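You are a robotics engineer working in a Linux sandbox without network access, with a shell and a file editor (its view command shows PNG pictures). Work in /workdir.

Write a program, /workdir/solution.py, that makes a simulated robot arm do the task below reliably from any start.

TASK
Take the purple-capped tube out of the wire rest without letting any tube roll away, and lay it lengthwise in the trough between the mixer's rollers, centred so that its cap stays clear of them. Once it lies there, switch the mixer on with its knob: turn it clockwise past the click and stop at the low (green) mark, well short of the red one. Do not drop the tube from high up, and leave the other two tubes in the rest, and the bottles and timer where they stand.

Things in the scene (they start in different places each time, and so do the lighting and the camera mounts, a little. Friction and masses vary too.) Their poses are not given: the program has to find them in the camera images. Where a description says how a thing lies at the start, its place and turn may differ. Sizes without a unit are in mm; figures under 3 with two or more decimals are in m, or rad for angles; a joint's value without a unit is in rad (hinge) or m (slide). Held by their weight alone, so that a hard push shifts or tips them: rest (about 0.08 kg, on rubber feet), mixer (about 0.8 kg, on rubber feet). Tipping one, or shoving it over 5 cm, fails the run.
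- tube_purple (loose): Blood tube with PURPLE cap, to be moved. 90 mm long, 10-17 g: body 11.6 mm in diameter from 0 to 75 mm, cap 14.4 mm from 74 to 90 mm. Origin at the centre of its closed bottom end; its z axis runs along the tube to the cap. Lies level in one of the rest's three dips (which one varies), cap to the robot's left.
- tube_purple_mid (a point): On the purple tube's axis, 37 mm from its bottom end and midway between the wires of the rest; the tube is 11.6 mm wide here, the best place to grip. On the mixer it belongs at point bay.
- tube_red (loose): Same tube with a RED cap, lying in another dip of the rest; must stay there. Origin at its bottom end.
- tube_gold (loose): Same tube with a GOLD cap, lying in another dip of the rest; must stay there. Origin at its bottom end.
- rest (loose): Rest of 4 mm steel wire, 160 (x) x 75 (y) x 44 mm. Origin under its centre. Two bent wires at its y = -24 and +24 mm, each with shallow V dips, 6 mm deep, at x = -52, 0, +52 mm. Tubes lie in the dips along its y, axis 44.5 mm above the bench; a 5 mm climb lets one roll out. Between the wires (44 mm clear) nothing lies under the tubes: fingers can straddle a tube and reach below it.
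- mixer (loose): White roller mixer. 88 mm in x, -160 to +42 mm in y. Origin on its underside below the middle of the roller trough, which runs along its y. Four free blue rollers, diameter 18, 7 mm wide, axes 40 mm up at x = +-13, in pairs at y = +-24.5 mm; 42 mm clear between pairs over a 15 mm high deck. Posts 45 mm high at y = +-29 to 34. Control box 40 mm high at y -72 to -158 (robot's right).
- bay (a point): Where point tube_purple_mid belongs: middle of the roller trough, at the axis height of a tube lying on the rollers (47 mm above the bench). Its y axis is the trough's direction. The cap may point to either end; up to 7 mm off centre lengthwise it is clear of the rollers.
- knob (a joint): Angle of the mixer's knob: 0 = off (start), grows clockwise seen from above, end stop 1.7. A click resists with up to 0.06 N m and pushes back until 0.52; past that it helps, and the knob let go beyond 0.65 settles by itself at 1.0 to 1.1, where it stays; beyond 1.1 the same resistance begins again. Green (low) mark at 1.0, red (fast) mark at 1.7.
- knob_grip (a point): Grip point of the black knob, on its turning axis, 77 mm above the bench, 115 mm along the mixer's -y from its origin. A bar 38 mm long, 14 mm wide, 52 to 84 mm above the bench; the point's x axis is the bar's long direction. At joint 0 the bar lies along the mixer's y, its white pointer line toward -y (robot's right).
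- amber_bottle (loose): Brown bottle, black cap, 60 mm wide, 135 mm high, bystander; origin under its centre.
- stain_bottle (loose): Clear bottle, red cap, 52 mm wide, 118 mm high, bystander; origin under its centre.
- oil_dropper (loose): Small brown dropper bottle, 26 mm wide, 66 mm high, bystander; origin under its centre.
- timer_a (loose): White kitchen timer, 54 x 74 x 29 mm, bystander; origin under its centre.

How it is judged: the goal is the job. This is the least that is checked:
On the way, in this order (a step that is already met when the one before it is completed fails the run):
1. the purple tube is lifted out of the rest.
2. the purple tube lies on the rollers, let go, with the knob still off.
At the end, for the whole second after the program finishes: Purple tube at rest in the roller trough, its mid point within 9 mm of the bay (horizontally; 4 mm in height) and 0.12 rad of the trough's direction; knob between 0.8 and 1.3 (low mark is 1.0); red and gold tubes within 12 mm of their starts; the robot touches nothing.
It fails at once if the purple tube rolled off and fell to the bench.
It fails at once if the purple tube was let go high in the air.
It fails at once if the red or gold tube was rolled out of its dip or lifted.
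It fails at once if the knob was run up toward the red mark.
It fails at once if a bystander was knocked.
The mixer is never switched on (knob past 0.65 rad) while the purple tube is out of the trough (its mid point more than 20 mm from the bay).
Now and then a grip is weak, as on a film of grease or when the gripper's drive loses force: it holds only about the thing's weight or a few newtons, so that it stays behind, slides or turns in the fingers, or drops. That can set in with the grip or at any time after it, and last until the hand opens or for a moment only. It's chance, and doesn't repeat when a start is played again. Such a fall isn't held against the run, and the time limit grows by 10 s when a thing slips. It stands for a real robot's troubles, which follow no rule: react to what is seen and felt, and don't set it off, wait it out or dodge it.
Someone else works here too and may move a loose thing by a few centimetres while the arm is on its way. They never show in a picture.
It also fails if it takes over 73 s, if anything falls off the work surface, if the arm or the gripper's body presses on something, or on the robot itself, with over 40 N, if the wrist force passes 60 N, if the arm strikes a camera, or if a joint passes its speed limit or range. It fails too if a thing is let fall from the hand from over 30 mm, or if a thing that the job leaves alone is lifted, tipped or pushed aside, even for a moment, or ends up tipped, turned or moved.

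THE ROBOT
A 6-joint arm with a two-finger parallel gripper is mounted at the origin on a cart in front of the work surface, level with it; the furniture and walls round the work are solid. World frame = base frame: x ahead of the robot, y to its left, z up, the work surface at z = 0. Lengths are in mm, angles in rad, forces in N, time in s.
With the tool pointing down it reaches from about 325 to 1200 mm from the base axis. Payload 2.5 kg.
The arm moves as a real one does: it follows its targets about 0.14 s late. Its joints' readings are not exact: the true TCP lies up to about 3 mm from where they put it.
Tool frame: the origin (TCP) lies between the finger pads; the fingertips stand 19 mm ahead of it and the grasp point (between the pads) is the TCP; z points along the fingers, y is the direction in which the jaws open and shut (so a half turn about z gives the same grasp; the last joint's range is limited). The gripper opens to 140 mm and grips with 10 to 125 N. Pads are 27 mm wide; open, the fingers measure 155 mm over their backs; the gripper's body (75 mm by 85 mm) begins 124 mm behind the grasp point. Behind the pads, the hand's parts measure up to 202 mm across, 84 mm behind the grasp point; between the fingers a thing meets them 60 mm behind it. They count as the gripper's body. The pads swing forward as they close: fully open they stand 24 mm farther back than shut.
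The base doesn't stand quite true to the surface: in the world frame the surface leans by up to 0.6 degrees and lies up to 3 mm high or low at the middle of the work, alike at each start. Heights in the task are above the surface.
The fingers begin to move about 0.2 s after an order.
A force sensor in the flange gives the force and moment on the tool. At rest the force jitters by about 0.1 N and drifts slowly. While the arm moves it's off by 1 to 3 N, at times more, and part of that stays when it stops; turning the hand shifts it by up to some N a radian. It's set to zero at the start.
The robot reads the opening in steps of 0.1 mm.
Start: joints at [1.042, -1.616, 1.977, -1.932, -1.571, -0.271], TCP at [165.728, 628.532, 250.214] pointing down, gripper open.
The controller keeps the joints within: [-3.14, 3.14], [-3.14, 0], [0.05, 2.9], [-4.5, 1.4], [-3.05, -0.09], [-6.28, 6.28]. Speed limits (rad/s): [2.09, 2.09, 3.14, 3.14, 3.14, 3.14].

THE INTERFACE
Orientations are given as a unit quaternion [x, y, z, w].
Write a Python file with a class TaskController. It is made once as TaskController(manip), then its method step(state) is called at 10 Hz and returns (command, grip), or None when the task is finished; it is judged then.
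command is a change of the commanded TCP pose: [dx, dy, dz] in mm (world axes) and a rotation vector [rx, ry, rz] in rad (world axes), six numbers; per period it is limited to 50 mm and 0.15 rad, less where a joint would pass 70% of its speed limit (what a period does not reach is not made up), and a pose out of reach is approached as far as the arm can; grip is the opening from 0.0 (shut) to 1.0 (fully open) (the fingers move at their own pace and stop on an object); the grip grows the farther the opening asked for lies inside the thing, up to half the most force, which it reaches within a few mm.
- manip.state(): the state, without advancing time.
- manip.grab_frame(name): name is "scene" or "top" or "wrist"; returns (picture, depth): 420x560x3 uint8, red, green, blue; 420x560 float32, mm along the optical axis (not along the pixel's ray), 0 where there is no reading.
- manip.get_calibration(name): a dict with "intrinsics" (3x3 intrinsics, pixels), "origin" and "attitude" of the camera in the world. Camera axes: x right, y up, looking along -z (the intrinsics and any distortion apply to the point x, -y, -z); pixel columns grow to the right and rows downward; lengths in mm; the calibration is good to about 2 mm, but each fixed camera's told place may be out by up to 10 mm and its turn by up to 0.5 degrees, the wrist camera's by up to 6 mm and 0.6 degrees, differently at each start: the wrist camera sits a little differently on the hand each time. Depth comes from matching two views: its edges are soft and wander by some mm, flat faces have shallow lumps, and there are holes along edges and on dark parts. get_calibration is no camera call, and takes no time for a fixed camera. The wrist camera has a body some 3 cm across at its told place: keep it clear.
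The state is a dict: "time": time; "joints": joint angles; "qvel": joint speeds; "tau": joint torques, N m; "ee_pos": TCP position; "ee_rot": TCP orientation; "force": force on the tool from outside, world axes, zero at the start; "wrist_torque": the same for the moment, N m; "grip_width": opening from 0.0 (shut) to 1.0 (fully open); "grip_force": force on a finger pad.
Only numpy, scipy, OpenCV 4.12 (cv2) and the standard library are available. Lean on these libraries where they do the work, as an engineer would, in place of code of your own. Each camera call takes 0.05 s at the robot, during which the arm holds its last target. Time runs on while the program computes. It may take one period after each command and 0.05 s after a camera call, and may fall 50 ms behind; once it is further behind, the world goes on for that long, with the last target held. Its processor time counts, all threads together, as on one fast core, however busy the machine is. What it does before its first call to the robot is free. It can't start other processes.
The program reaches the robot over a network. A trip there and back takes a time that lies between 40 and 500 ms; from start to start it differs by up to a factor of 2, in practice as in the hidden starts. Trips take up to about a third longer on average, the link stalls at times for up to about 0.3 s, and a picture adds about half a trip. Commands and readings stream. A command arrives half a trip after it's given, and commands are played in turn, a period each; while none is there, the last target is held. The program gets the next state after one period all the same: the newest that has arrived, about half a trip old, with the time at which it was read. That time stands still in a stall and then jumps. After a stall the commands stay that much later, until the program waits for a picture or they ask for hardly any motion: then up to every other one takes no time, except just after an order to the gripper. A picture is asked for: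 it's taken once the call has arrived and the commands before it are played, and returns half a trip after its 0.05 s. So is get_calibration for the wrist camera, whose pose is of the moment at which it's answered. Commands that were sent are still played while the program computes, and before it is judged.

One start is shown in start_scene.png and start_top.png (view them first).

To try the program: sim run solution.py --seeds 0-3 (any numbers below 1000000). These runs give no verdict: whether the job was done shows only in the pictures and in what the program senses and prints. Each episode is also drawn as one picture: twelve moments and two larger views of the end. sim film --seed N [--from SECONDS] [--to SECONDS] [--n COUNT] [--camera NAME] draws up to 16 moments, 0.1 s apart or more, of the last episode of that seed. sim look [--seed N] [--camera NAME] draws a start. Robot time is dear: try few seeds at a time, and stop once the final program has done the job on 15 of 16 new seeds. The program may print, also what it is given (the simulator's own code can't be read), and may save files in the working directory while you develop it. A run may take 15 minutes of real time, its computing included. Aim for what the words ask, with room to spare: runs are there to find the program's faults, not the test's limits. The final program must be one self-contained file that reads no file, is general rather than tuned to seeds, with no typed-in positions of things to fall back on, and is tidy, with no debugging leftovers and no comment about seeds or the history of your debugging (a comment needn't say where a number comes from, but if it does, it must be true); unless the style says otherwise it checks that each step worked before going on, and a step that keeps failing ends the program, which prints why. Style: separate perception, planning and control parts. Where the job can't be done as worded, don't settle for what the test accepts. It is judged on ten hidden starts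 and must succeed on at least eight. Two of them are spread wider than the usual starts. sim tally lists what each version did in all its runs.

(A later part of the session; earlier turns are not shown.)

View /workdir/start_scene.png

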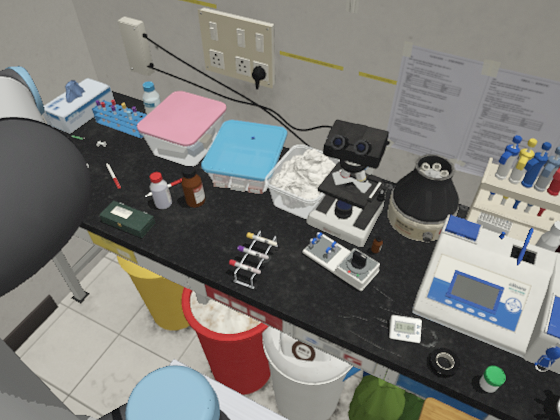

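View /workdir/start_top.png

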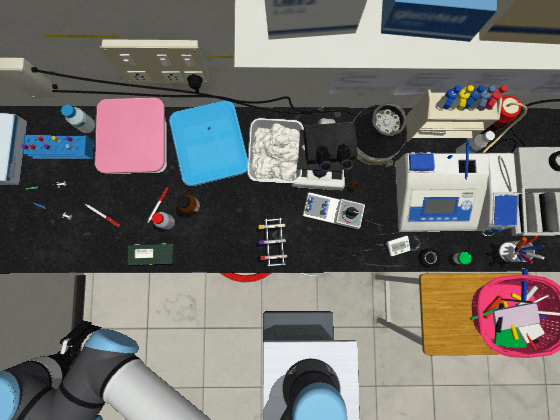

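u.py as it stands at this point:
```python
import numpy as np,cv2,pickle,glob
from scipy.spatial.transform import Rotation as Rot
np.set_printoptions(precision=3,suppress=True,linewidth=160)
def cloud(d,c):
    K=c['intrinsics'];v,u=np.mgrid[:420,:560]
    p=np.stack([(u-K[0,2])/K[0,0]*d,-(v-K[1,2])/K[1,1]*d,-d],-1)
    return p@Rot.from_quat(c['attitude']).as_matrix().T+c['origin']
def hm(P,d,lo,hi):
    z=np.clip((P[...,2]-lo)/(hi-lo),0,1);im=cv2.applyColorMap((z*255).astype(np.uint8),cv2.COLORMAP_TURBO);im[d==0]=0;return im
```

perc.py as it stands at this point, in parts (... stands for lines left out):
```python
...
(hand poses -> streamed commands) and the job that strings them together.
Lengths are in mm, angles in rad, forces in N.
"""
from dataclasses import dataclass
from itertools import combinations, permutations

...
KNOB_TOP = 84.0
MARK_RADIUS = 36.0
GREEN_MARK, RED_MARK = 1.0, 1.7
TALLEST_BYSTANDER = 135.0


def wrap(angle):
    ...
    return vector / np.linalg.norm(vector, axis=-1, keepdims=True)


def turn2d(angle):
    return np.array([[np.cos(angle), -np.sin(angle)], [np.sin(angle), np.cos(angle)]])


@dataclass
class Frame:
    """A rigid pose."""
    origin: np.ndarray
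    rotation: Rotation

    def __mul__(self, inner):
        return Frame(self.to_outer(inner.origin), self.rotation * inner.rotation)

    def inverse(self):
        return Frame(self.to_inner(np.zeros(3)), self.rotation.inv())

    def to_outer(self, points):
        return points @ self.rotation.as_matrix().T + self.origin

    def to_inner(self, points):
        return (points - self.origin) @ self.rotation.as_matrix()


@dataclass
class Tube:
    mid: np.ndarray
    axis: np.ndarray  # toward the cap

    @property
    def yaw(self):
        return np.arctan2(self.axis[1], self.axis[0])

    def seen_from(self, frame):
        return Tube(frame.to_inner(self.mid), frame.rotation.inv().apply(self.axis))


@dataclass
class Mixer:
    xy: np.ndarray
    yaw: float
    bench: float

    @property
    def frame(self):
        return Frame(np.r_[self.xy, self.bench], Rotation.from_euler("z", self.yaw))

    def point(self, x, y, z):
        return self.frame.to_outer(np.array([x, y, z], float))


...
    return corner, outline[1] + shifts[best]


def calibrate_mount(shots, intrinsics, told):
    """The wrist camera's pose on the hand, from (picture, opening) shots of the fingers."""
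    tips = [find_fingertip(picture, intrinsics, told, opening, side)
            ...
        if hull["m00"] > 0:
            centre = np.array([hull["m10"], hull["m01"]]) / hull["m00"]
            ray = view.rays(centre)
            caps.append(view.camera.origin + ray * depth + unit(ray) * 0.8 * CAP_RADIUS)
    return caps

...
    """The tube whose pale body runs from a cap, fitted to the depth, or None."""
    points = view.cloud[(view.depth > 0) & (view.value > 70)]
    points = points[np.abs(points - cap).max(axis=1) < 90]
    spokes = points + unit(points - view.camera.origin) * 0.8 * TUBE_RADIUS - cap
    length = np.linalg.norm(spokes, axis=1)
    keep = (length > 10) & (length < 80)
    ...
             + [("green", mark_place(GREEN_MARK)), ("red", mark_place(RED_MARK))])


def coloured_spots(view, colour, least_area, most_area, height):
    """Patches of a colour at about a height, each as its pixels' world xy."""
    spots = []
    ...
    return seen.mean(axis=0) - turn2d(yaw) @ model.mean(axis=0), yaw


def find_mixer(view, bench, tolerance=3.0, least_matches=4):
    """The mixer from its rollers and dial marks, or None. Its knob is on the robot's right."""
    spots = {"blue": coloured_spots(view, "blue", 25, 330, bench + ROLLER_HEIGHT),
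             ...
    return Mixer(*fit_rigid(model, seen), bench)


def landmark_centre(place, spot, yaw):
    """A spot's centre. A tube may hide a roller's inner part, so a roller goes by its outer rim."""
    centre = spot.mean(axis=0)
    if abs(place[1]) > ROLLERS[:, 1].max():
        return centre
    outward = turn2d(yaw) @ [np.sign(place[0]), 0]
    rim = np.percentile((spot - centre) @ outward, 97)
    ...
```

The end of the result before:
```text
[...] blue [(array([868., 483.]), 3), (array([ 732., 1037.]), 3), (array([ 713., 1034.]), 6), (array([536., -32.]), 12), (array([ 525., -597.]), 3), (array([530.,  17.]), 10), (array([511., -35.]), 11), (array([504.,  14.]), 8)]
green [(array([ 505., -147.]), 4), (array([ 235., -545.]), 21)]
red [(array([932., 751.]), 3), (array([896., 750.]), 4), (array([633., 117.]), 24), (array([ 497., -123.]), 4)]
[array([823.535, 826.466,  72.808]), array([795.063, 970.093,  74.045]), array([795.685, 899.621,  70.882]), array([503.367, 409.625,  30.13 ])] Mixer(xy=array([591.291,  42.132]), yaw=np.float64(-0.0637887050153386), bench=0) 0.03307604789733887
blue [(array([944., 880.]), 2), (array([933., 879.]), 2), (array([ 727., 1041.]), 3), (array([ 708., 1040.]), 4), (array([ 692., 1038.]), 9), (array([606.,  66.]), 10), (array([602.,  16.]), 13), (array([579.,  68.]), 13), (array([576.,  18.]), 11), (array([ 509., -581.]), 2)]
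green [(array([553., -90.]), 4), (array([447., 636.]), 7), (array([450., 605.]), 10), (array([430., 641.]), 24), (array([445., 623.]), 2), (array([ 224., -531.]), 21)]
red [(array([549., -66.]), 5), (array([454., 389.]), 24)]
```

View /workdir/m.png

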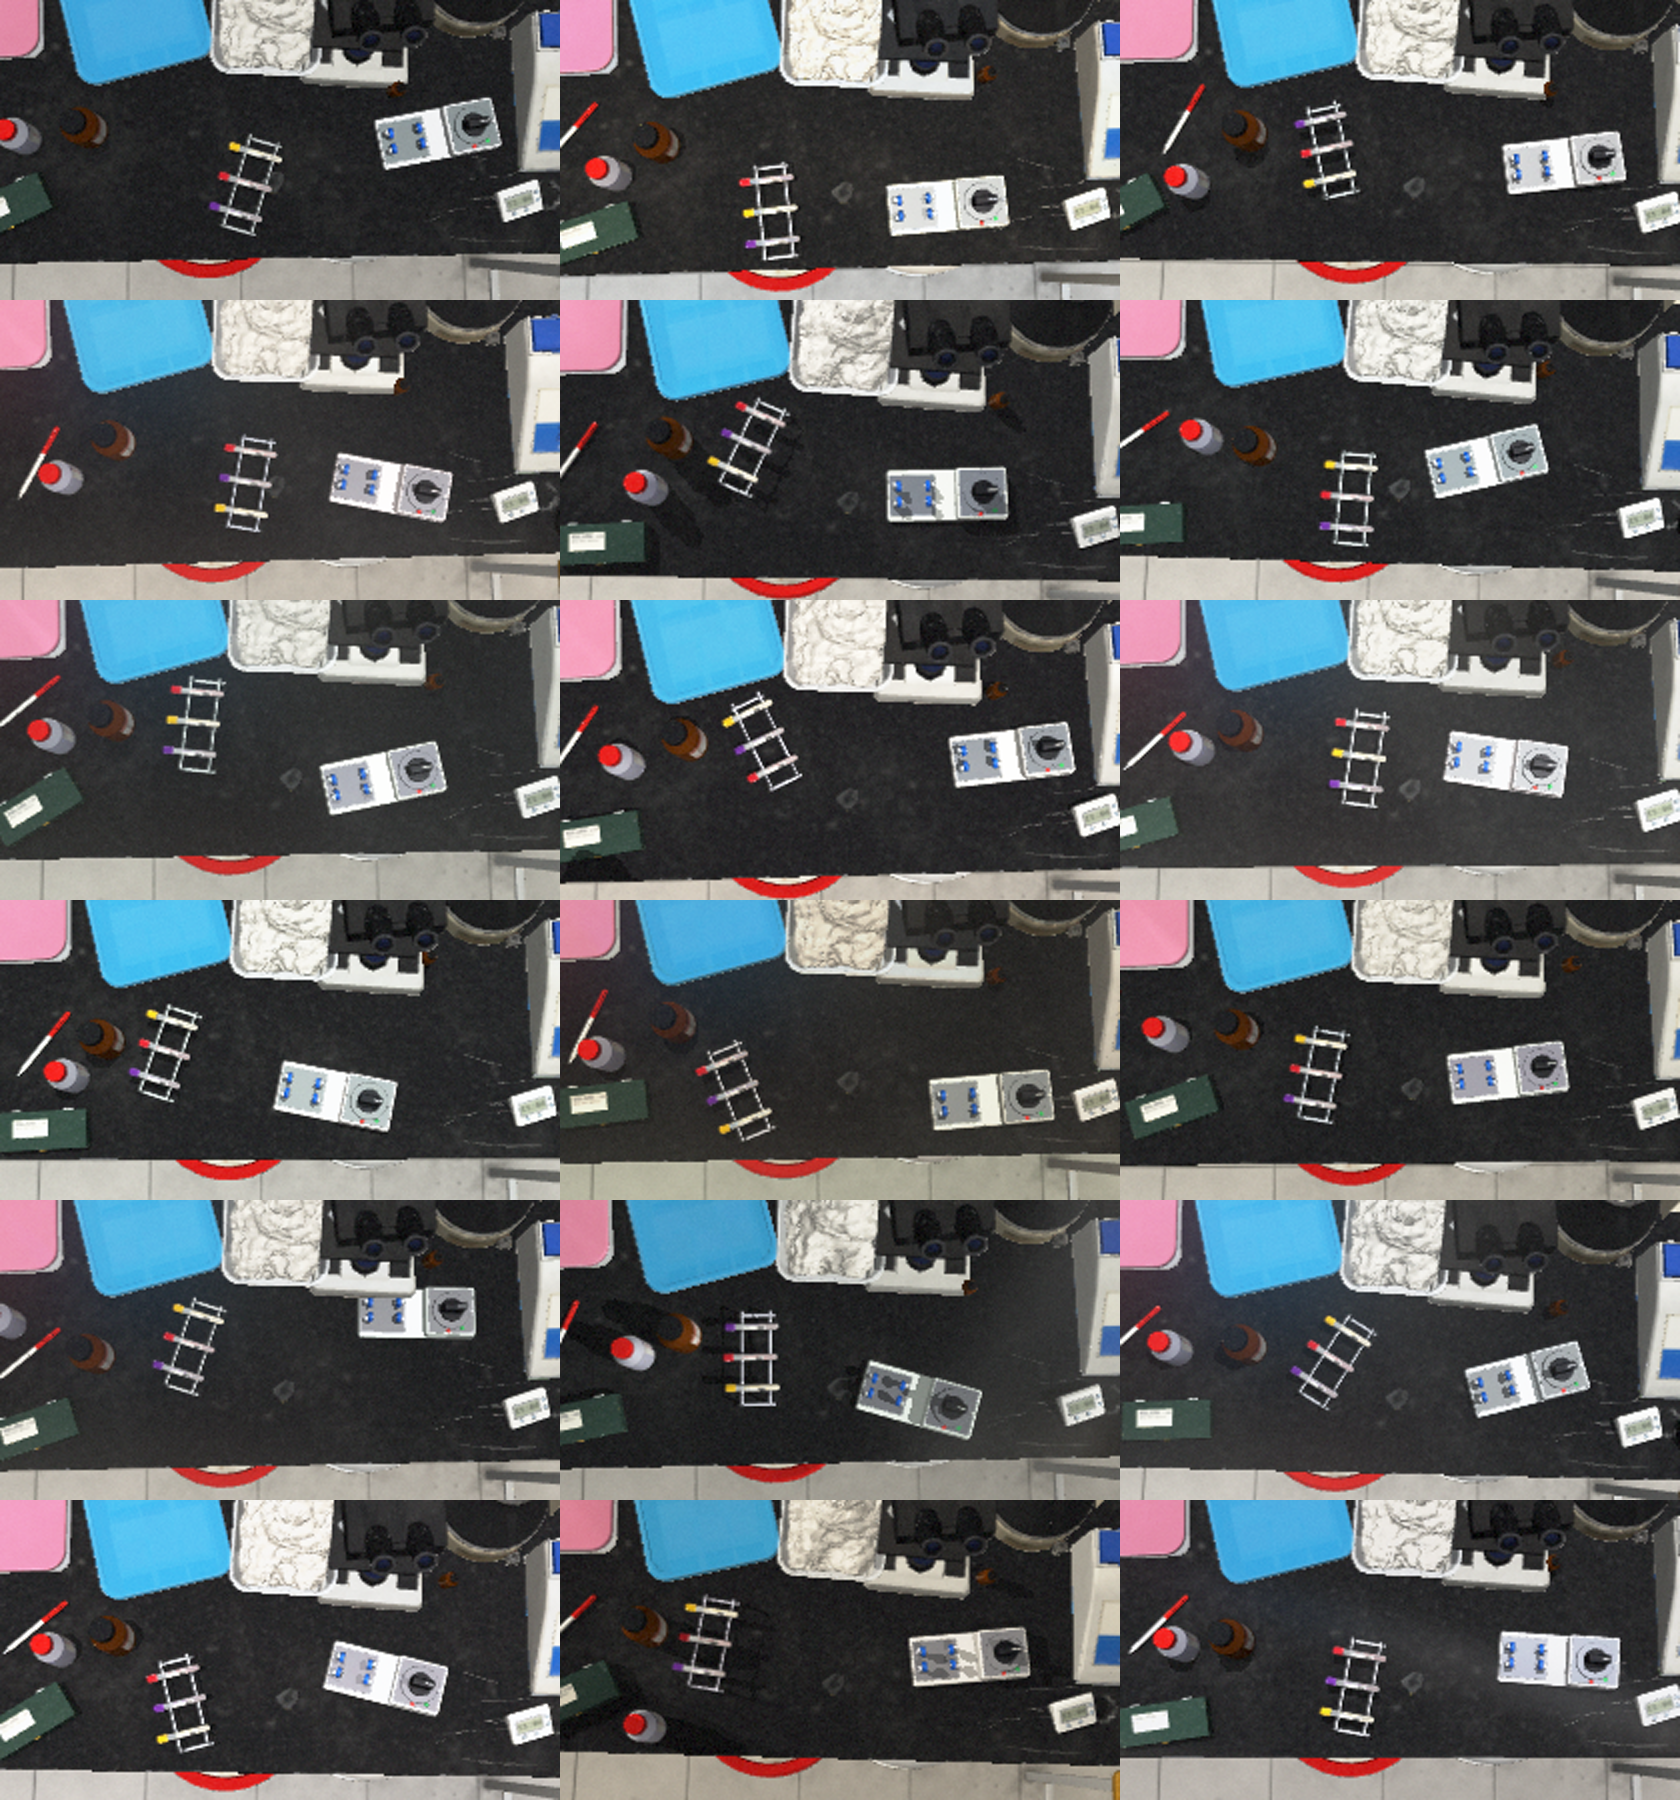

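```bash
cd /workdir; python3 - <<'E'
s=open('perc.py').read()
s=s.replace("unit(ray) * 0.8 * CAP_RADIUS","unit(ray) * 0.9 * CAP_RADIUS").replace("* 0.8 * TUBE_RADIUS - cap","* 0.9 * TUBE_RADIUS - cap")
s=s.replace("TALLEST_BYSTANDER = 135.0\n","TALLEST_BYSTANDER = 135.0\n")
a=s.index("def find_mixer"); b=s.index("def landmark_centre")
s=s[:a]+'''def mixer_spots(view, bench):
    return {"blue": coloured_spots(view, "blue", 25, 330, bench + ROLLER_HEIGHT),
            "green": coloured_spots(view, "green", 10, 110, bench + PANEL_HEIGHT),
            "red": coloured_spots(view, "red", 10, 110, bench + PANEL_HEIGHT)}


def match_landmarks(spots, xy, yaw, reach):
    """The landmarks seen near where a mixer pose puts them, as (place, spot, miss)."""
    found = []
    for colour, place in LANDMARKS:
        expected = xy + turn2d(yaw) @ place
        misses = [np.hypot(*(spot.mean(axis=0) - expected)) for spot in spots[colour]]
        if misses and min(misses) < reach:
            found.append((place, spots[colour][np.argmin(misses)], min(misses)))
    return found


def find_mixer(view, bench, reach=7.0):
    """The mixer from its rollers and dial marks, or None. Its knob is on the robot's right."""
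    spots = mixer_spots(view, bench)
    best, best_score = [], 0.0
    for seen in permutations([spot.mean(axis=0) for spot in spots["blue"]], 2):
        gap = np.hypot(*(seen[0] - seen[1]))
        for pair in combinations(ROLLERS, 2):
            if abs(gap - np.hypot(*(pair[0] - pair[1]))) > reach:
                continue
            xy, yaw = fit_rigid(np.array(pair), np.array(seen))
            found = match_landmarks(spots, xy, yaw, reach) if abs(yaw) < 1.3 else []
            score = sum(1 - miss / (4 * reach) for _, _, miss in found)
            if score > best_score:
                best, best_score = found, score
    if len(best) < 4:
        return None
    model = np.array([place for place, _, _ in best])
    _, yaw = fit_rigid(model, np.array([spot.mean(axis=0) for _, spot, _ in best]))
    seen = np.array([landmark_centre(place, spot, yaw) for place, spot, _ in best])
    return Mixer(*fit_rigid(model, seen), bench)


def confirm_mixer(view, mixer, wanted):
    """The mixer trimmed to the wanted landmarks, or None unless they all are where expected."""
    found = match_landmarks(mixer_spots(view, mixer.bench), mixer.xy, mixer.yaw, 7.0)
    shifts = [landmark_centre(place, spot, mixer.yaw) - mixer.point(*place, 0)[:2]
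              for place, spot, _ in found if wanted(place)]
    if len(shifts) < 2 or np.linalg.norm(shifts, axis=1).max() > 3.0:
        return None
    return Mixer(mixer.xy + np.mean(shifts, axis=0), mixer.yaw, mixer.bench)


'''+s[b:]
s=s.replace("    if abs(place[1]) > ROLLERS[:, 1].max():\n","    if is_mark(place):\n")
s=s.replace("def coloured_spots(",'''def is_mark(place):
    return place[1] < ROLLERS[:, 1].min()


def coloured_spots(''')
s=s.replace('''@dataclass
class Tube:''','''@dataclass
class HandPose:
    """The hand pointing down with its camera side toward yaw, then tilted (a world rotation vector)."""
    position: np.ndarray
    yaw: float
    tilt: np.ndarray = field(default_factory=lambda: np.zeros(3))

    @property
    def frame(self):
        upright = Rotation.from_euler("xz", [np.pi, self.yaw])
        return Frame(self.position, Rotation.from_rotvec(self.tilt) * upright)

    def at_height(self, z):
        return replace(self, position=np.r_[self.position[:2], z])

    def raised(self, rise):
        return self.at_height(self.position[2] + rise)

    def toward(self, goal, share):
        return HandPose(self.position + share * (goal.position - self.position),
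                        self.yaw + share * (goal.yaw - self.yaw),
                        self.tilt + share * (goal.tilt - self.tilt))


@dataclass
class Tube:''').replace("import dataclass","import dataclass, field, replace")
s=s.replace('''def turn2d(''','''def heading(yaw):
    return np.array([np.cos(yaw), np.sin(yaw), 0.0])


def turn2d(''')
s+='''

# -------------------------------------------------------------------- planning

SURVEY_HEIGHT = 200.0      # the fingertips pass over every bystander
CARRY_HEIGHT = 105.0       # tube and fingertips pass over the rest and the knob
OVERVIEW_HEIGHT = 150.0
APPROACH_OPENING = 34.0
RELEASE_GAP = 1.2
MOST_PITCH = 0.5
KNOB_GOAL = 1.03


@dataclass
class Grasp:
    along: float    # from the tube's mid point toward the cap
    rise: float     # of the TCP above the tube's axis
    opening: float

    def pose(self, tube):
        return HandPose(tube.mid + self.along * tube.axis + self.rise * UP, tube.yaw % (2 * np.pi))


def lowest_tip_height(local, opening):
    """How far down the fingertips can go among points given as (along, across, z) from the grasp."""
    along, across, z = np.abs(local[:, 0]), np.abs(local[:, 1]), local[:, 2]
    # Fingertips, fingers, knuckles and body: height above the tips, half length, half width
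    tiers = ((0, 15.5, opening / 2 + 9), (25, 15.5, opening / 2 + 15),
             (50, 22, opening / 2 + 45), (135, 42, 65))
    limits = np.concatenate([z[(along < length) & (across < width) & (across > 11)] - height
                             for height, length, width in tiers])
    strays = 4
    return np.sort(limits)[-strays] + 0.5 if len(limits) >= strays else -np.inf


def plan_grasp(tube, points, bench):
    """The deepest, most central grasp that the surroundings leave room for, or None."""
    points = points[points[:, 2] < TALLEST_BYSTANDER + 20]
    local = Frame(tube.mid, Rotation.from_euler("z", tube.yaw)).to_inner(points)
    local = local[np.abs(local[:, :2]).max(axis=1) < 80]
    best, best_cost = None, np.inf
    for along in np.arange(-20.0, 17, 2):
        centre = along * np.array([np.hypot(*tube.axis[:2]), 0, tube.axis[2]])
        for opening in (APPROACH_OPENING, 26.0, 19.0):
            tip = max(lowest_tip_height(local - centre, opening), bench + 2 - tube.mid[2] - centre[2])
            rise = max(tip + TIP_AHEAD, 0.0)
            cost = abs(along) + rise + (APPROACH_OPENING - opening) / 3
            if rise < TIP_AHEAD - 2 and cost < best_cost:
                best, best_cost = Grasp(along, rise, opening), cost
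    return best


def plan_carry_height(points, start, end):
    """A low carry, raised only for a bottle that stands near the way."""
    tall = points[(points[:, 2] > KNOB_TOP + 8) & (points[:, 2] < TALLEST_BYSTANDER + 10)]
    way = end[:2] - start[:2]
    share = np.clip((tall[:, :2] - start[:2]) @ way / max(way @ way, 1.0), 0, 1)
    near = np.linalg.norm(tall[:, :2] - start[:2] - np.outer(share, way), axis=1) < 55
    return CARRY_HEIGHT if (near & (share > 0)).sum() < 10 else TALLEST_BYSTANDER + 35


def lean_clear(pose, overhangs, away, margin=15.0, most=0.25):
    """The pose, leant in a direction just enough for the wrist to pass what overhangs the bench."""
    wrist_radius, body_behind = 47.0, 124.0
    for lean in np.arange(0, most + 0.001, 0.01):
        leant = replace(pose, tilt=pose.tilt + lean * np.cross(UP, away))
        local = leant.frame.to_inner(overhangs)
        if np.sum((local[:, 2] < -body_behind) & (np.hypot(*local[:, :2].T) < wrist_radius + margin)) < 3:
            break
    return leant


def trough_yaw(mixer, yaw):
    """Of the two hand yaws along the trough, the one nearer to a yaw."""
    return min((mixer.yaw + np.pi / 2, mixer.yaw + 3 * np.pi / 2), key=lambda choice: abs(choice - yaw))


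def plan_release(mixer, held, yaw, overhangs):
    """The hand pose that lays a tube, as it sits in the hand, in the bay."""
    along = heading(yaw)
    pitch = np.clip(np.arctan2(held.axis[2], held.axis[0]), -MOST_PITCH, MOST_PITCH)
    bay = mixer.point(0, 0, BAY_HEIGHT + RELEASE_GAP)
    pose = lean_clear(HandPose(bay, yaw, pitch * np.cross(along, UP)), overhangs, -heading(mixer.yaw))
    pose.position = bay - pose.frame.rotation.apply(held.mid)
    edges = pose.frame.to_outer(np.array([[x, 0, z] for x in (-PAD_HALF_WIDTH, PAD_HALF_WIDTH)
                                          for z in np.arange(TIP_AHEAD, -30, -2)])) - bay
    between_rollers = edges[edges[:, 2] < 3] @ along
    if len(between_rollers):
        room = 19.0
        pose.position += along * np.clip(0, -room - between_rollers.min(), room - between_rollers.max())
    return pose


def lies_in_bay(tube, mixer):
    seen = tube.seen_from(mixer.frame)
    return (abs(seen.mid[0]) < 3 and abs(seen.mid[1]) < 5.5 and abs(seen.mid[2] - BAY_HEIGHT) < 3
            and abs(seen.axis[0]) < 0.08 and abs(seen.axis[2]) < 0.12)


def knob_yaw(mixer, angle):
    """Hand yaw along the knob's bar. The camera then swings toward the robot in the turn."""
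    return mixer.yaw + 3 * np.pi / 2 - angle


# --------------------------------------------------------------------- control

class Setback(Exception):
    """A step did not work and may be tried again."""


class GiveUp(Exception):
    """The job cannot be finished."""


class Arm:
    """Motions and gripper orders, as generators of one command per period."""

    ACCELERATION = 900.0
    TURN_SPEED = 1.3
    TURN_ACCELERATION = 4.0

    def __init__(self, manip, state):
        self.manip, self.state = manip, state
        camera_side = Rotation.from_quat(state["ee_rot"]).apply([1, 0, 0])
        self.target = HandPose(np.array(state["ee_pos"], float), np.arctan2(camera_side[1], camera_side[0]))
        self.order = FULL_OPENING
        self.carrying = False

    @property
    def frame(self):
        return Frame(np.array(self.state["ee_pos"], float), Rotation.from_quat(self.state["ee_rot"]))

    @property
    def opening(self):
        return self.state["grip_width"] * FULL_OPENING

    def send(self, command):
        yield command, self.order / FULL_OPENING
        if self.carrying and self.opening < 2 * TUBE_RADIUS - 3:
            self.carrying = False
            raise Setback("the tube slipped out of the fingers")

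    def hold(self, periods):
        for _ in range(periods):
            yield from self.send(np.zeros(6))

    def move(self, goal, speed=330.0, turn_speed=TURN_SPEED, force_limit=None):
        """A straight move with smooth ends. A change of force past the limit stops it."""
        start, force = self.target, np.array(self.state["force"])
        distance = np.linalg.norm(goal.position - start.position)
        turn = abs(goal.yaw - start.yaw) + np.linalg.norm(goal.tilt - start.tilt)
        cruise = max(distance / speed, turn / turn_speed, 1e-6)
        push = max(distance / self.ACCELERATION, turn / self.TURN_ACCELERATION)
        ramp = min(push / cruise, np.sqrt(push))
        periods = int(np.ceil((max(cruise, ramp) + ramp) / PERIOD))
        ticks = np.arange(periods) + 0.5
        pace = np.minimum(np.minimum(ticks, periods - ticks) * PERIOD, max(ramp, 1e-6))
        for share in np.cumsum(pace) / pace.sum():
            before, self.target = self.target, start.toward(goal, share)
            yield from self.send(self.change(before.frame, self.target.frame))
            if force_limit and np.linalg.norm(self.state["force"] - force) > force_limit:
                raise Setback("the hand met something")

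    @staticmethod
    def change(before, after):
        return np.r_[after.origin - before.origin, (after.rotation * before.rotation.inv()).as_rotvec()]

    def off_target(self):
        error = self.change(self.frame, self.target.frame)
        return np.linalg.norm(error[:3]) > 0.6 or np.linalg.norm(error[3:]) > 0.004

    def settle(self):
        """Wait until the readings show the target, making up once for commands that were cut short."""
        for waited in range(45):
            if not self.off_target():
                return
            if waited == 20:
                yield from self.send(self.change(self.frame, self.target.frame))
            yield from self.hold(1)
        raise Setback("the arm did not reach its target")

    def grab(self, camera):
        """A picture and its depth, taken with the arm at rest on its target."""
        yield from self.hold(3)
        shot = self.manip.grab_frame(camera)
        self.state = self.manip.state()
        if self.off_target():
            yield from self.settle()
            shot = self.manip.grab_frame(camera)
            self.state = self.manip.state()
        return shot

    def grip(self, order, until=None):
        """Order an opening and wait until the fingers stand still at or short of it."""
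        self.order, until = order, order if until is None else until
        closing = order < self.opening
        for _ in range(30):
            time, opening = self.state["time"], self.opening
            yield from self.hold(1)
            arrived = self.opening < until + 1 if closing else self.opening > until - 1
            if arrived and self.state["time"] > time and abs(self.opening - opening) < 0.25:
                return
        raise Setback(f"the fingers stopped at {self.opening:.1f} mm")


# ------------------------------------------------------------------------- job

class Job:
    """The steps of the task, each checked before the next."""

    TRIES = 4

    def __init__(self, manip, arm):
        self.manip, self.arm = manip, arm
        self.home = arm.target
        self.intrinsics = self.mount = None
        self.surroundings = self.overhangs = None
        self.mixer = self.cap = None
        self.knob = 0.0

    def run(self):
        yield from self.retry("calibrating the wrist camera", self.calibrate)
        yield from self.retry("finding the mixer and the tube", self.survey)
        yield from self.retry("laying the tube on the rollers", self.transfer, self.recover_tube)
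        yield from self.retry("switching the mixer on", self.switch_on, self.recover_knob)
        print(f"Done: the tube lies on the rollers and the knob is at {self.knob:.2f} rad.")

    def retry(self, what, step, recover=None):
        for attempt in range(self.TRIES):
            try:
                if attempt and recover:
                    yield from recover()
                return (yield from step())
            except Setback as setback:
                print(f"{self.arm.state['time']:.1f} s, {what}: {setback}")
        raise GiveUp(f"{what} failed {self.TRIES} times")

    def told(self, camera):
        told = self.manip.get_calibration(camera)
        return told["intrinsics"], Frame(np.array(told["origin"], float), Rotation.from_quat(told["attitude"]))

    def look(self):
        picture, depth = yield from self.arm.grab("wrist")
        return View(picture, depth, self.intrinsics, self.arm.frame * self.mount)

    def clear(self, pose):
        return lean_clear(pose, self.overhangs, -heading(self.mixer.yaw))

    def calibrate(self):
        arm, shots = self.arm, []
        self.intrinsics, camera = self.told("wrist")
        for opening in (FULL_OPENING, APPROACH_OPENING):
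            if abs(arm.opening - opening) > 0.5:
                yield from arm.grip(opening)
            shots.append((self.manip.grab_frame("wrist")[0], arm.opening))
        self.mount = calibrate_mount(shots, self.intrinsics, arm.frame.inverse() * camera)
        if self.mount is None:
            yield from arm.move(replace(arm.target, yaw=arm.target.yaw + 0.4))
            yield from arm.settle()
            raise Setback("the fingertips do not stand out")

    def survey(self):
        """Rough places from the fixed cameras, with the arm out of their way."""
        for camera in ("top", "scene"):
            view = View(*self.manip.grab_frame(camera), *self.told(camera))
            mixer = find_mixer(view, 0.0) or self.mixer
            if mixer is None:
                continue
            self.mixer = mixer
            if self.surroundings is None:
                self.surroundings = view.points[np.abs(view.points[:, :2] - mixer.xy).max(axis=1) < 600]
                x, _, z = self.surroundings.T
                self.overhangs = self.surroundings[(x > mixer.xy[0]) & (z > 170) & (z < 600)]
            self.cap = self.likeliest_cap(view)
            if self.cap is not None:
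                return
        yield from self.arm.hold(1)
        raise Setback("no mixer in sight" if self.mixer is None else "no purple cap in sight")

    def likeliest_cap(self, view):
        """The low purple cap nearest the mixer: the rack far to the side holds others."""
        def distance(cap):
            return np.hypot(*(cap[:2] - self.mixer.xy))
        return min((cap for cap in find_caps(view) if -25 < cap[2] < 100 and distance(cap) < 620),
                   key=distance, default=None)

    def transfer(self):
        held = yield from self.pick()
        yield from self.place(held)
        yield from self.inspect()

    def sight_tube(self):
        """Find the tube from above, plan its grasp and confirm it from close by."""
        arm = self.arm
        for _ in range(self.TRIES):
            if arm.target.position[2] < SURVEY_HEIGHT:
                yield from arm.move(arm.target.at_height(SURVEY_HEIGHT))
            above = self.cap - 60 * heading(arm.target.yaw)
            yield from arm.move(self.clear(HandPose(above, arm.target.yaw).at_height(SURVEY_HEIGHT)))
            view = yield from self.look()
            tube = find_tube(view, self.cap)
            if tube is None:
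                raise Setback("the tube is not where its cap was seen")
            self.cap = tube.mid + MID_TO_CAP * tube.axis
            bench = view.bench_height(tube.mid[:2])
            grasp = plan_grasp(tube, view.points, bench)
            if grasp is None:
                raise Setback("there is no room for the fingers round the tube")
            pose = self.clear(grasp.pose(tube))
            arm.order = grasp.opening
            yield from arm.move(pose.at_height(SURVEY_HEIGHT - 25))
            yield from arm.move(pose.at_height(max(pose.position[2] + 25, bench + 85)), 200, force_limit=15)
            close = find_tube((yield from self.look()), self.cap)
            if close and np.linalg.norm(close.mid - tube.mid) < 4 and abs(wrap(close.yaw - tube.yaw)) < 0.08:
                return close, grasp
        raise Setback("the tube keeps moving")

    def pick(self):
        """Grip the tube and return how it sits in the hand."""
        arm = self.arm
        tube, grasp = yield from self.sight_tube()
        pose = self.clear(grasp.pose(tube))
        pose.yaw = arm.target.yaw + wrap(pose.yaw - arm.target.yaw)
        yield from arm.move(pose.at_height(arm.target.position[2] - 3))
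        yield from arm.move(pose, 50, force_limit=10)
        yield from arm.hold(2)
        yield from arm.grip(5.0, until=2 * CAP_RADIUS)
        if arm.opening < 2 * TUBE_RADIUS - 3:
            raise Setback("the fingers shut on nothing")
        arm.carrying = True
        return tube.seen_from(pose.frame)

    def check_held(self, view, held):
        """How the tube sits in the hand now: as before, unless it is seen to have slid or turned."""
        hand = self.arm.frame
        tube = find_tube(view, hand.to_outer(held.mid + MID_TO_CAP * held.axis))
        if tube is None:
            return held
        seen = tube.seen_from(hand)
        if abs(seen.mid[1]) > 5 or np.linalg.norm(seen.mid) > 45:
            return held
        seen = Tube(seen.mid * [1, 0, 1], unit(seen.axis * [1, 0, 1]))
        moved = np.linalg.norm(seen.mid - held.mid) > 2 or np.linalg.norm(seen.axis - held.axis) > 0.06
        return seen if moved else held

    def sight_mixer(self, viewpoint):
        """Measure the mixer from a viewpoint (a function of its pose), following it if it has moved."""
        rise = 0.0
        for _ in range(self.TRIES):
            if rise:
                yield from self.arm.move(self.arm.target.raised(40))
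            pose = viewpoint(self.mixer).raised(rise)
            yield from self.arm.move(self.clear(pose))
            view = yield from self.look()
            mixer = find_mixer(view, view.bench_height(self.mixer.xy))
            if mixer is None:
                rise += 50
                continue
            shift = mixer.frame.to_inner(viewpoint(mixer).position) - mixer.frame.to_inner(pose.position)
            self.mixer, rise = mixer, 0.0
            if abs(shift[0]) < 14 and abs(shift[1]) < 20:
                return view
        raise Setback("the mixer is not in sight")

    def place(self, held):
        arm = self.arm
        yaw = trough_yaw(self.mixer, arm.target.yaw)
        height = plan_carry_height(self.surroundings, arm.target.position, self.mixer.xy)
        height += MID_TO_CAP * abs(held.axis[2])

        def viewpoint(mixer):
            facing = trough_yaw(mixer, yaw)
            return HandPose(mixer.point(0, 0, height) - 50 * heading(facing), facing)

        def on_camera_side(place):
            return not is_mark(place) and turn2d(self.mixer.yaw) @ place @ heading(yaw)[:2] > 0

        for _ in range(self.TRIES):
            yield from arm.move(arm.target.at_height(height), 120)
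            held = self.check_held((yield from self.sight_mixer(viewpoint)), held)
            yaw = trough_yaw(self.mixer, yaw)
            hover = plan_release(self.mixer, held, yaw, self.overhangs).raised(28)
            yield from arm.move(hover.at_height(max(height - 10, hover.position[2])))
            yield from arm.move(hover)
            view = yield from self.look()
            held = self.check_held(view, held)
            mixer = confirm_mixer(view, self.mixer, on_camera_side)
            if mixer:
                break
        else:
            raise Setback("the mixer keeps moving")
        self.mixer = mixer
        pose = plan_release(mixer, held, yaw, self.overhangs)
        self.cap = mixer.point(0, 0, BAY_HEIGHT) + MID_TO_CAP * heading(yaw)
        yield from arm.move(pose.raised(22))
        yield from arm.move(pose, 25, force_limit=10)
        yield from arm.settle()
        arm.carrying = False
        yield from arm.grip(26.0)
        yield from arm.move(pose.raised(45), 100)
        arm.order = APPROACH_OPENING
        yield from arm.move(pose.at_height(OVERVIEW_HEIGHT - 20))

    def inspect(self):
        """From where the whole mixer shows, check the tube and read the knob."""
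        view = yield from self.sight_mixer(
            lambda mixer: HandPose(mixer.point(0, 25, OVERVIEW_HEIGHT), knob_yaw(mixer, 0)))
        tube = find_tube(view, self.mixer.point(0, 0, BAY_HEIGHT))
        if tube is None or not lies_in_bay(tube, self.mixer):
            raise Setback("the tube does not lie in the bay")
        self.knob = read_knob(view, self.mixer)

    def let_go_and_rise(self, height):
        arm = self.arm
        arm.carrying = False
        yield from arm.grip(max(arm.order, 26.0))
        yield from arm.move(arm.target.at_height(max(height, arm.target.position[2])), 150)
        arm.order = APPROACH_OPENING

    def recover_tube(self):
        """Keep hold of a tube that is still in the hand; else look for it, nearby first."""
        arm = self.arm
        yield from self.let_go_and_rise(SURVEY_HEIGHT)
        self.cap = self.likeliest_cap((yield from self.look()))
        if self.cap is None:
            yield from arm.move(self.home)
            yield from arm.settle()
            yield from self.survey()

    def switch_on(self):
        arm = self.arm
        if self.knob is None:
            raise Setback("the knob's pointer is not in sight")
        if not self.knob_is_low():
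            start = self.knob if self.knob > 0.15 else 0.0
            yaw = knob_yaw(self.mixer, start)
            yield from arm.move(self.clear(HandPose(
                self.mixer.point(*(KNOB_CENTRE + [0, 25]), KNOB_TOP + 40), knob_yaw(self.mixer, 0))))
            mixer = confirm_mixer((yield from self.look()), self.mixer, is_mark)
            if mixer is None:
                raise Setback("the mixer has moved")
            self.mixer = mixer
            pose = HandPose(mixer.point(*KNOB_CENTRE, KNOB_GRIP_HEIGHT), yaw)
            yield from arm.move(pose.raised(36))
            yield from arm.move(pose, 60, force_limit=10)
            yield from arm.hold(2)
            yield from arm.grip(13.0, until=16.0)
            yield from arm.move(replace(pose, yaw=knob_yaw(mixer, KNOB_GOAL)), turn_speed=0.7, force_limit=25)
            yield from arm.hold(3)
            yield from self.recover_knob()
        if not self.knob_is_low():
            raise Setback("the knob is not at the green mark")

    def knob_is_low(self):
        return self.knob is not None and 0.9 < self.knob < 1.2

    def recover_knob(self):
        yield from self.let_go_and_rise(KNOB_TOP + 45)
        yield from self.inspect()


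class TaskController:
    def __init__(self, manip):
        self.manip = manip
        self.arm = self.steps = None

    def step(self, state):
        if self.arm is None:
            self.arm = Arm(self.manip, state)
            self.steps = Job(self.manip, self.arm).run()
        self.arm.state = state
        try:
            return next(self.steps, None)
        except GiveUp as reason:
            print(f"Stopped: {reason}.")
            return None
'''
open('solution.py','w').write(s)
E
cat > dbg_tail.py <<'E'


# ---- development logging (appended to a copy of the solution)
import pickle as _pk, time as _tm, functools as _ft
np.set_printoptions(precision=2,suppress=True,linewidth=200)
_L={'views':[],'st':[]}; _T=[0.0]
def _wrap(name,fmt=lambda r,a:r):
    f=globals()[name]
    def g(*a,**k):
        r=f(*a,**k); print(f'{_T[0]:.1f}',name,fmt(r,a)); return r
    globals()[name]=g
_mx=lambda r,a:r and (r.xy,round(float(r.yaw),3),round(float(r.bench),2))
_wrap('find_tube',lambda r,a:r and f"{r.mid} {r.axis} inhand {r.seen_from(_L['arm'].frame).mid} {r.seen_from(_L['arm'].frame).axis}")
_wrap('find_mixer',_mx);_wrap('confirm_mixer',_mx);_wrap('plan_grasp');_wrap('read_knob');_wrap('plan_carry_height');_wrap('plan_release')
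_wrap('lies_in_bay',lambda r,a:(r,a[0].seen_from(a[1].frame)))
_wrap('calibrate_mount',lambda r,a:r and r.origin-a[2].origin)
_vi=View.__init__
def _v(s,p,d,k,c): _L['views'].append((_T[0],p,d.astype(np.float32),k,c.origin,c.rotation.as_quat())); _vi(s,p,d,k,c)
View.__init__=_v
_st=TaskController.step
def _s(s,state):
    _T[0]=state['time']; _L['st'].append(state)
    try: r=_st(s,state)
    except Exception:
        import traceback;print(traceback.format_exc());r=None
    _L['arm']=s.arm
    if r is None:
        _L.pop('arm');n='/workdir/d/r_%d.pkl'%(_tm.time()*10%1e7);_pk.dump(_L,open(n,'wb'));print(n)
    return r
TaskController.step=_s
E
cat > go.sh <<'E'
cat solution.py dbg_tail.py $2 > dbg.py; sim run dbg.py --seeds $1
E
sh go.sh 2
```

```text
seed 2: ran (28.1 s, 0.53 s of it while the program computed)
  peaks (forces smoothed over 0.04 s; joint_speed as a share of its limit): {'wrist_N': 6.24, 'joint_speed': 0.32}; upsets: ['mixer was moved 19 mm at 9.0 s']
  printed:
    1.5 calibrate_mount [ 6.17 -1.2  -0.78]
    1.5 find_mixer (array([521.02,  -8.89]), 0.104, 0.0)
    5.2 find_tube [553.13 119.26  45.79] [ 0.68  0.73 -0.03] inhand [ 14.32 -36.45 154.21] [0.88 0.48 0.03]
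    5.2 plan_grasp None
    5.6 s, laying the tube on the rollers: there is no room for the fingers round the tube
    7.2 find_tube [553.07 119.24  45.79] [ 0.68  0.73 -0.03] inhand [ 20.39 -21.39 154.23] [0.88 0.48 0.03]
    7.2 plan_grasp Grasp(along=np.float64(0.0), rise=0.0, opening=34.0)
    9.4 find_tube [553.22 118.27  45.7 ] [ 0.69  0.73 -0.03] inhand [-0.6   0.78 40.72] [1.   0.   0.03]
    11.9 s, laying the tube on the rollers: the fingers shut on nothing
    15.1 find_tube [553.35 118.49  45.59] [ 0.68  0.73 -0.03] inhand [ 15.01   0.1  154.42] [ 1.   -0.    0.03]
    15.1 plan_grasp Grasp(along=np.float64(8.0), rise=np.float64(7.485738658782781), opening=34.0)
    17.0 find_tube [553.1  118.16  45.75] [ 0.69  0.73 -0.03] inhand [-8.41  0.04 40.51] [1.   0.   0.03]
    19.3 s, laying the tube on the rollers: the fingers shut on nothing
    22.6 find_tube [553.46 118.62  45.54] [ 0.68  0.73 -0.02] inhand [ 15.08   0.03 154.46] [ 1.   -0.    0.02]
    22.6 plan_grasp Grasp(along=np.float64(10.0), rise=np.float64(16.41747805475193), opening=34.0)
    24.5 find_tube [553.22 118.3   45.78] [ 0.69  0.73 -0.02] inhand [-10.4    0.05  40.95] [1.   0.   0.02]
    26.5 s, laying the tube on the rollers: the fingers shut on nothing
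    Stopped: laying the tube on the rollers failed 4 times.
    /workdir/d/r_2223187.pkl
seed 2 drawn, picture: /workdir/pics/film_4_2.png
1 run
```

View /workdir/pics/film_4_2.png

```bash
cd /workdir; cat >> u.py <<'E'
import solution as S
def load(f):
    L=pickle.load(open(f,'rb'));return [(t,p,S.View(p,d,k,S.Frame(o,Rot.from_quat(q)))) for t,p,d,k,o,q in L['views']],L['st']
def trace(st,a,b):
    for s in st:
        if a<s['time']<b: print(round(s['time'],2),s['ee_pos'],s['force'],round(s['wrist_torque'][2],3),round(s['grip_width']*140,1),round(s['grip_force'],1))
def sheet(V,idx=None,crop=(slice(0,330),slice(110,450))):
    ims=[np.ascontiguousarray(p[crop][...,::-1]) for t,p,v in V[1:]]
    for im,(t,_,_) in zip(ims,V[1:]): cv2.putText(im,'%.1f'%t,(5,20),0,.6,(0,255,0),2)
    while len(ims)%4: ims.append(ims[0]*0)
    cv2.imwrite('m.png',np.vstack([np.hstack(ims[i:i+4]) for i in range(0,len(ims),4)]))
E
python3 -c "
from u import *
V,st=load('d/r_2223187.pkl');trace(st,10.3,12.6)
ims=[]
for i in (1,2,4,6):
  v=V[i][2];tb=S.find_tube(v,np.array([580,150,45]));l=S.Frame(tb.mid,Rot.from_euler('z',tb.yaw)).to_inner(v.points)
  l=l[(abs(l[:,:2]).max(1)<70)&(l[:,2]<110)];l=l[np.argsort(l[:,2])]
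  im=np.zeros((700,700,3),np.uint8);c=cv2.applyColorMap(np.clip((l[:,2]+50)*255/160,0,255).astype(np.uint8),cv2.COLORMAP_TURBO)[:,0]
  for p,k in zip(l,c): cv2.circle(im,(int(350+5*p[1]),int(350+5*p[0])),2,k.tolist(),-1)
  cv2.rectangle(im,(350-130,350-77),(350+130,350+77),(255,255,255));ims.append(im)
cv2.imwrite('m.png',np.vstack([np.hstack(ims[:2]),np.hstack(ims[2:])]))"
```

View /workdir/m.png

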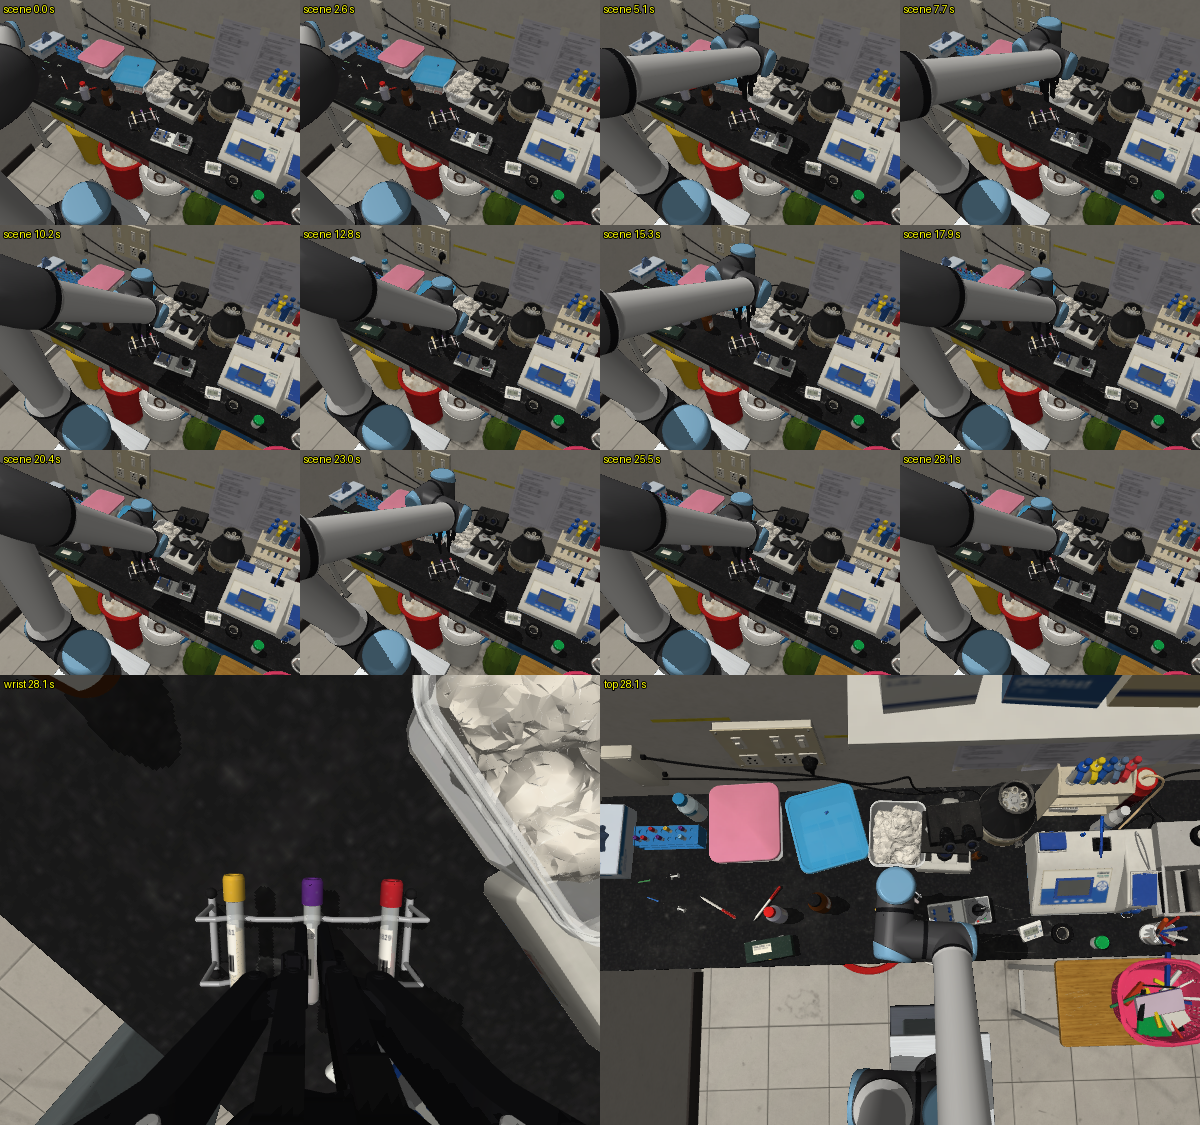

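```text
10.4 [553.188 118.643  84.598] [-0.98  -0.725  0.376] -0.007 34.0 0.0
10.5 [553.298 118.367  82.494] [-0.819 -0.743  0.74 ] -0.018 34.0 0.0
10.57 [553.303 118.304  80.236] [-0.513 -0.725  0.005] -0.017 34.0 0.0
10.68 [553.261 118.275  75.514] [-0.279 -0.219 -0.09 ] -0.008 34.0 0.0
10.8 [553.247 118.267  70.551] [-0.762 -1.024  0.833] -0.011 34.0 0.0
10.88 [553.246 118.271  66.985] [-1.217 -1.324  0.536] -0.018 34.0 0.0
10.98 [553.239 118.269  62.694] [-0.164 -0.502  0.33 ] -0.015 34.0 0.0
11.1 [553.244 118.271  57.702] [-1.259 -0.552  0.48 ] -0.014 34.0 0.0
11.19 [553.238 118.268  53.764] [-0.678 -0.948  0.978] -0.023 34.0 0.0
11.29 [553.224 118.27   49.597] [-0.866 -0.335  0.765] -0.011 34.0 0.0
11.39 [553.11  118.273  46.679] [-1.01  -1.291 -0.141] -0.017 34.0 0.0
11.49 [553.146 118.272  45.872] [-0.872 -0.915  0.078] -0.018 34.0 0.0
11.6 [553.204 118.27   45.726] [-0.777 -0.888  0.296] -0.02 34.0 0.0
11.7 [553.22  118.268  45.71 ] [-0.654 -0.857  0.228] -0.018 26.1 0.0
11.8 [553.339 118.23   45.786] [-0.498 -1.214  1.915] -0.016 8.2 61.0
11.88 [553.377 118.221  45.818] [-0.157 -1.473  1.42 ] -0.016 8.2 61.0
11.97 [553.379 118.22   45.821] [ 0.069 -1.432  1.622] -0.018 8.2 61.0
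12.09 [553.374 118.221  45.815] [-0.135 -1.46   1.611] -0.016 8.2 61.0
12.2 [553.379 118.218  45.818] [-0.429 -1.283  1.591] -0.012 8.2 61.0
12.3 [553.382 118.222  45.823] [-0.261 -1.255  1.627] -0.02 8.2 61.0
12.38 [553.351 118.232  45.8  ] [-0.675 -0.971  0.347] -0.016 12.1 0.0
12.5 [553.229 118.273  45.709] [-0.602 -1.226  0.082] -0.013 26.0 0.0
12.59 [553.228 118.269  45.71 ] [-0.632 -1.09   0.3  ] -0.013 26.0 0.0
```

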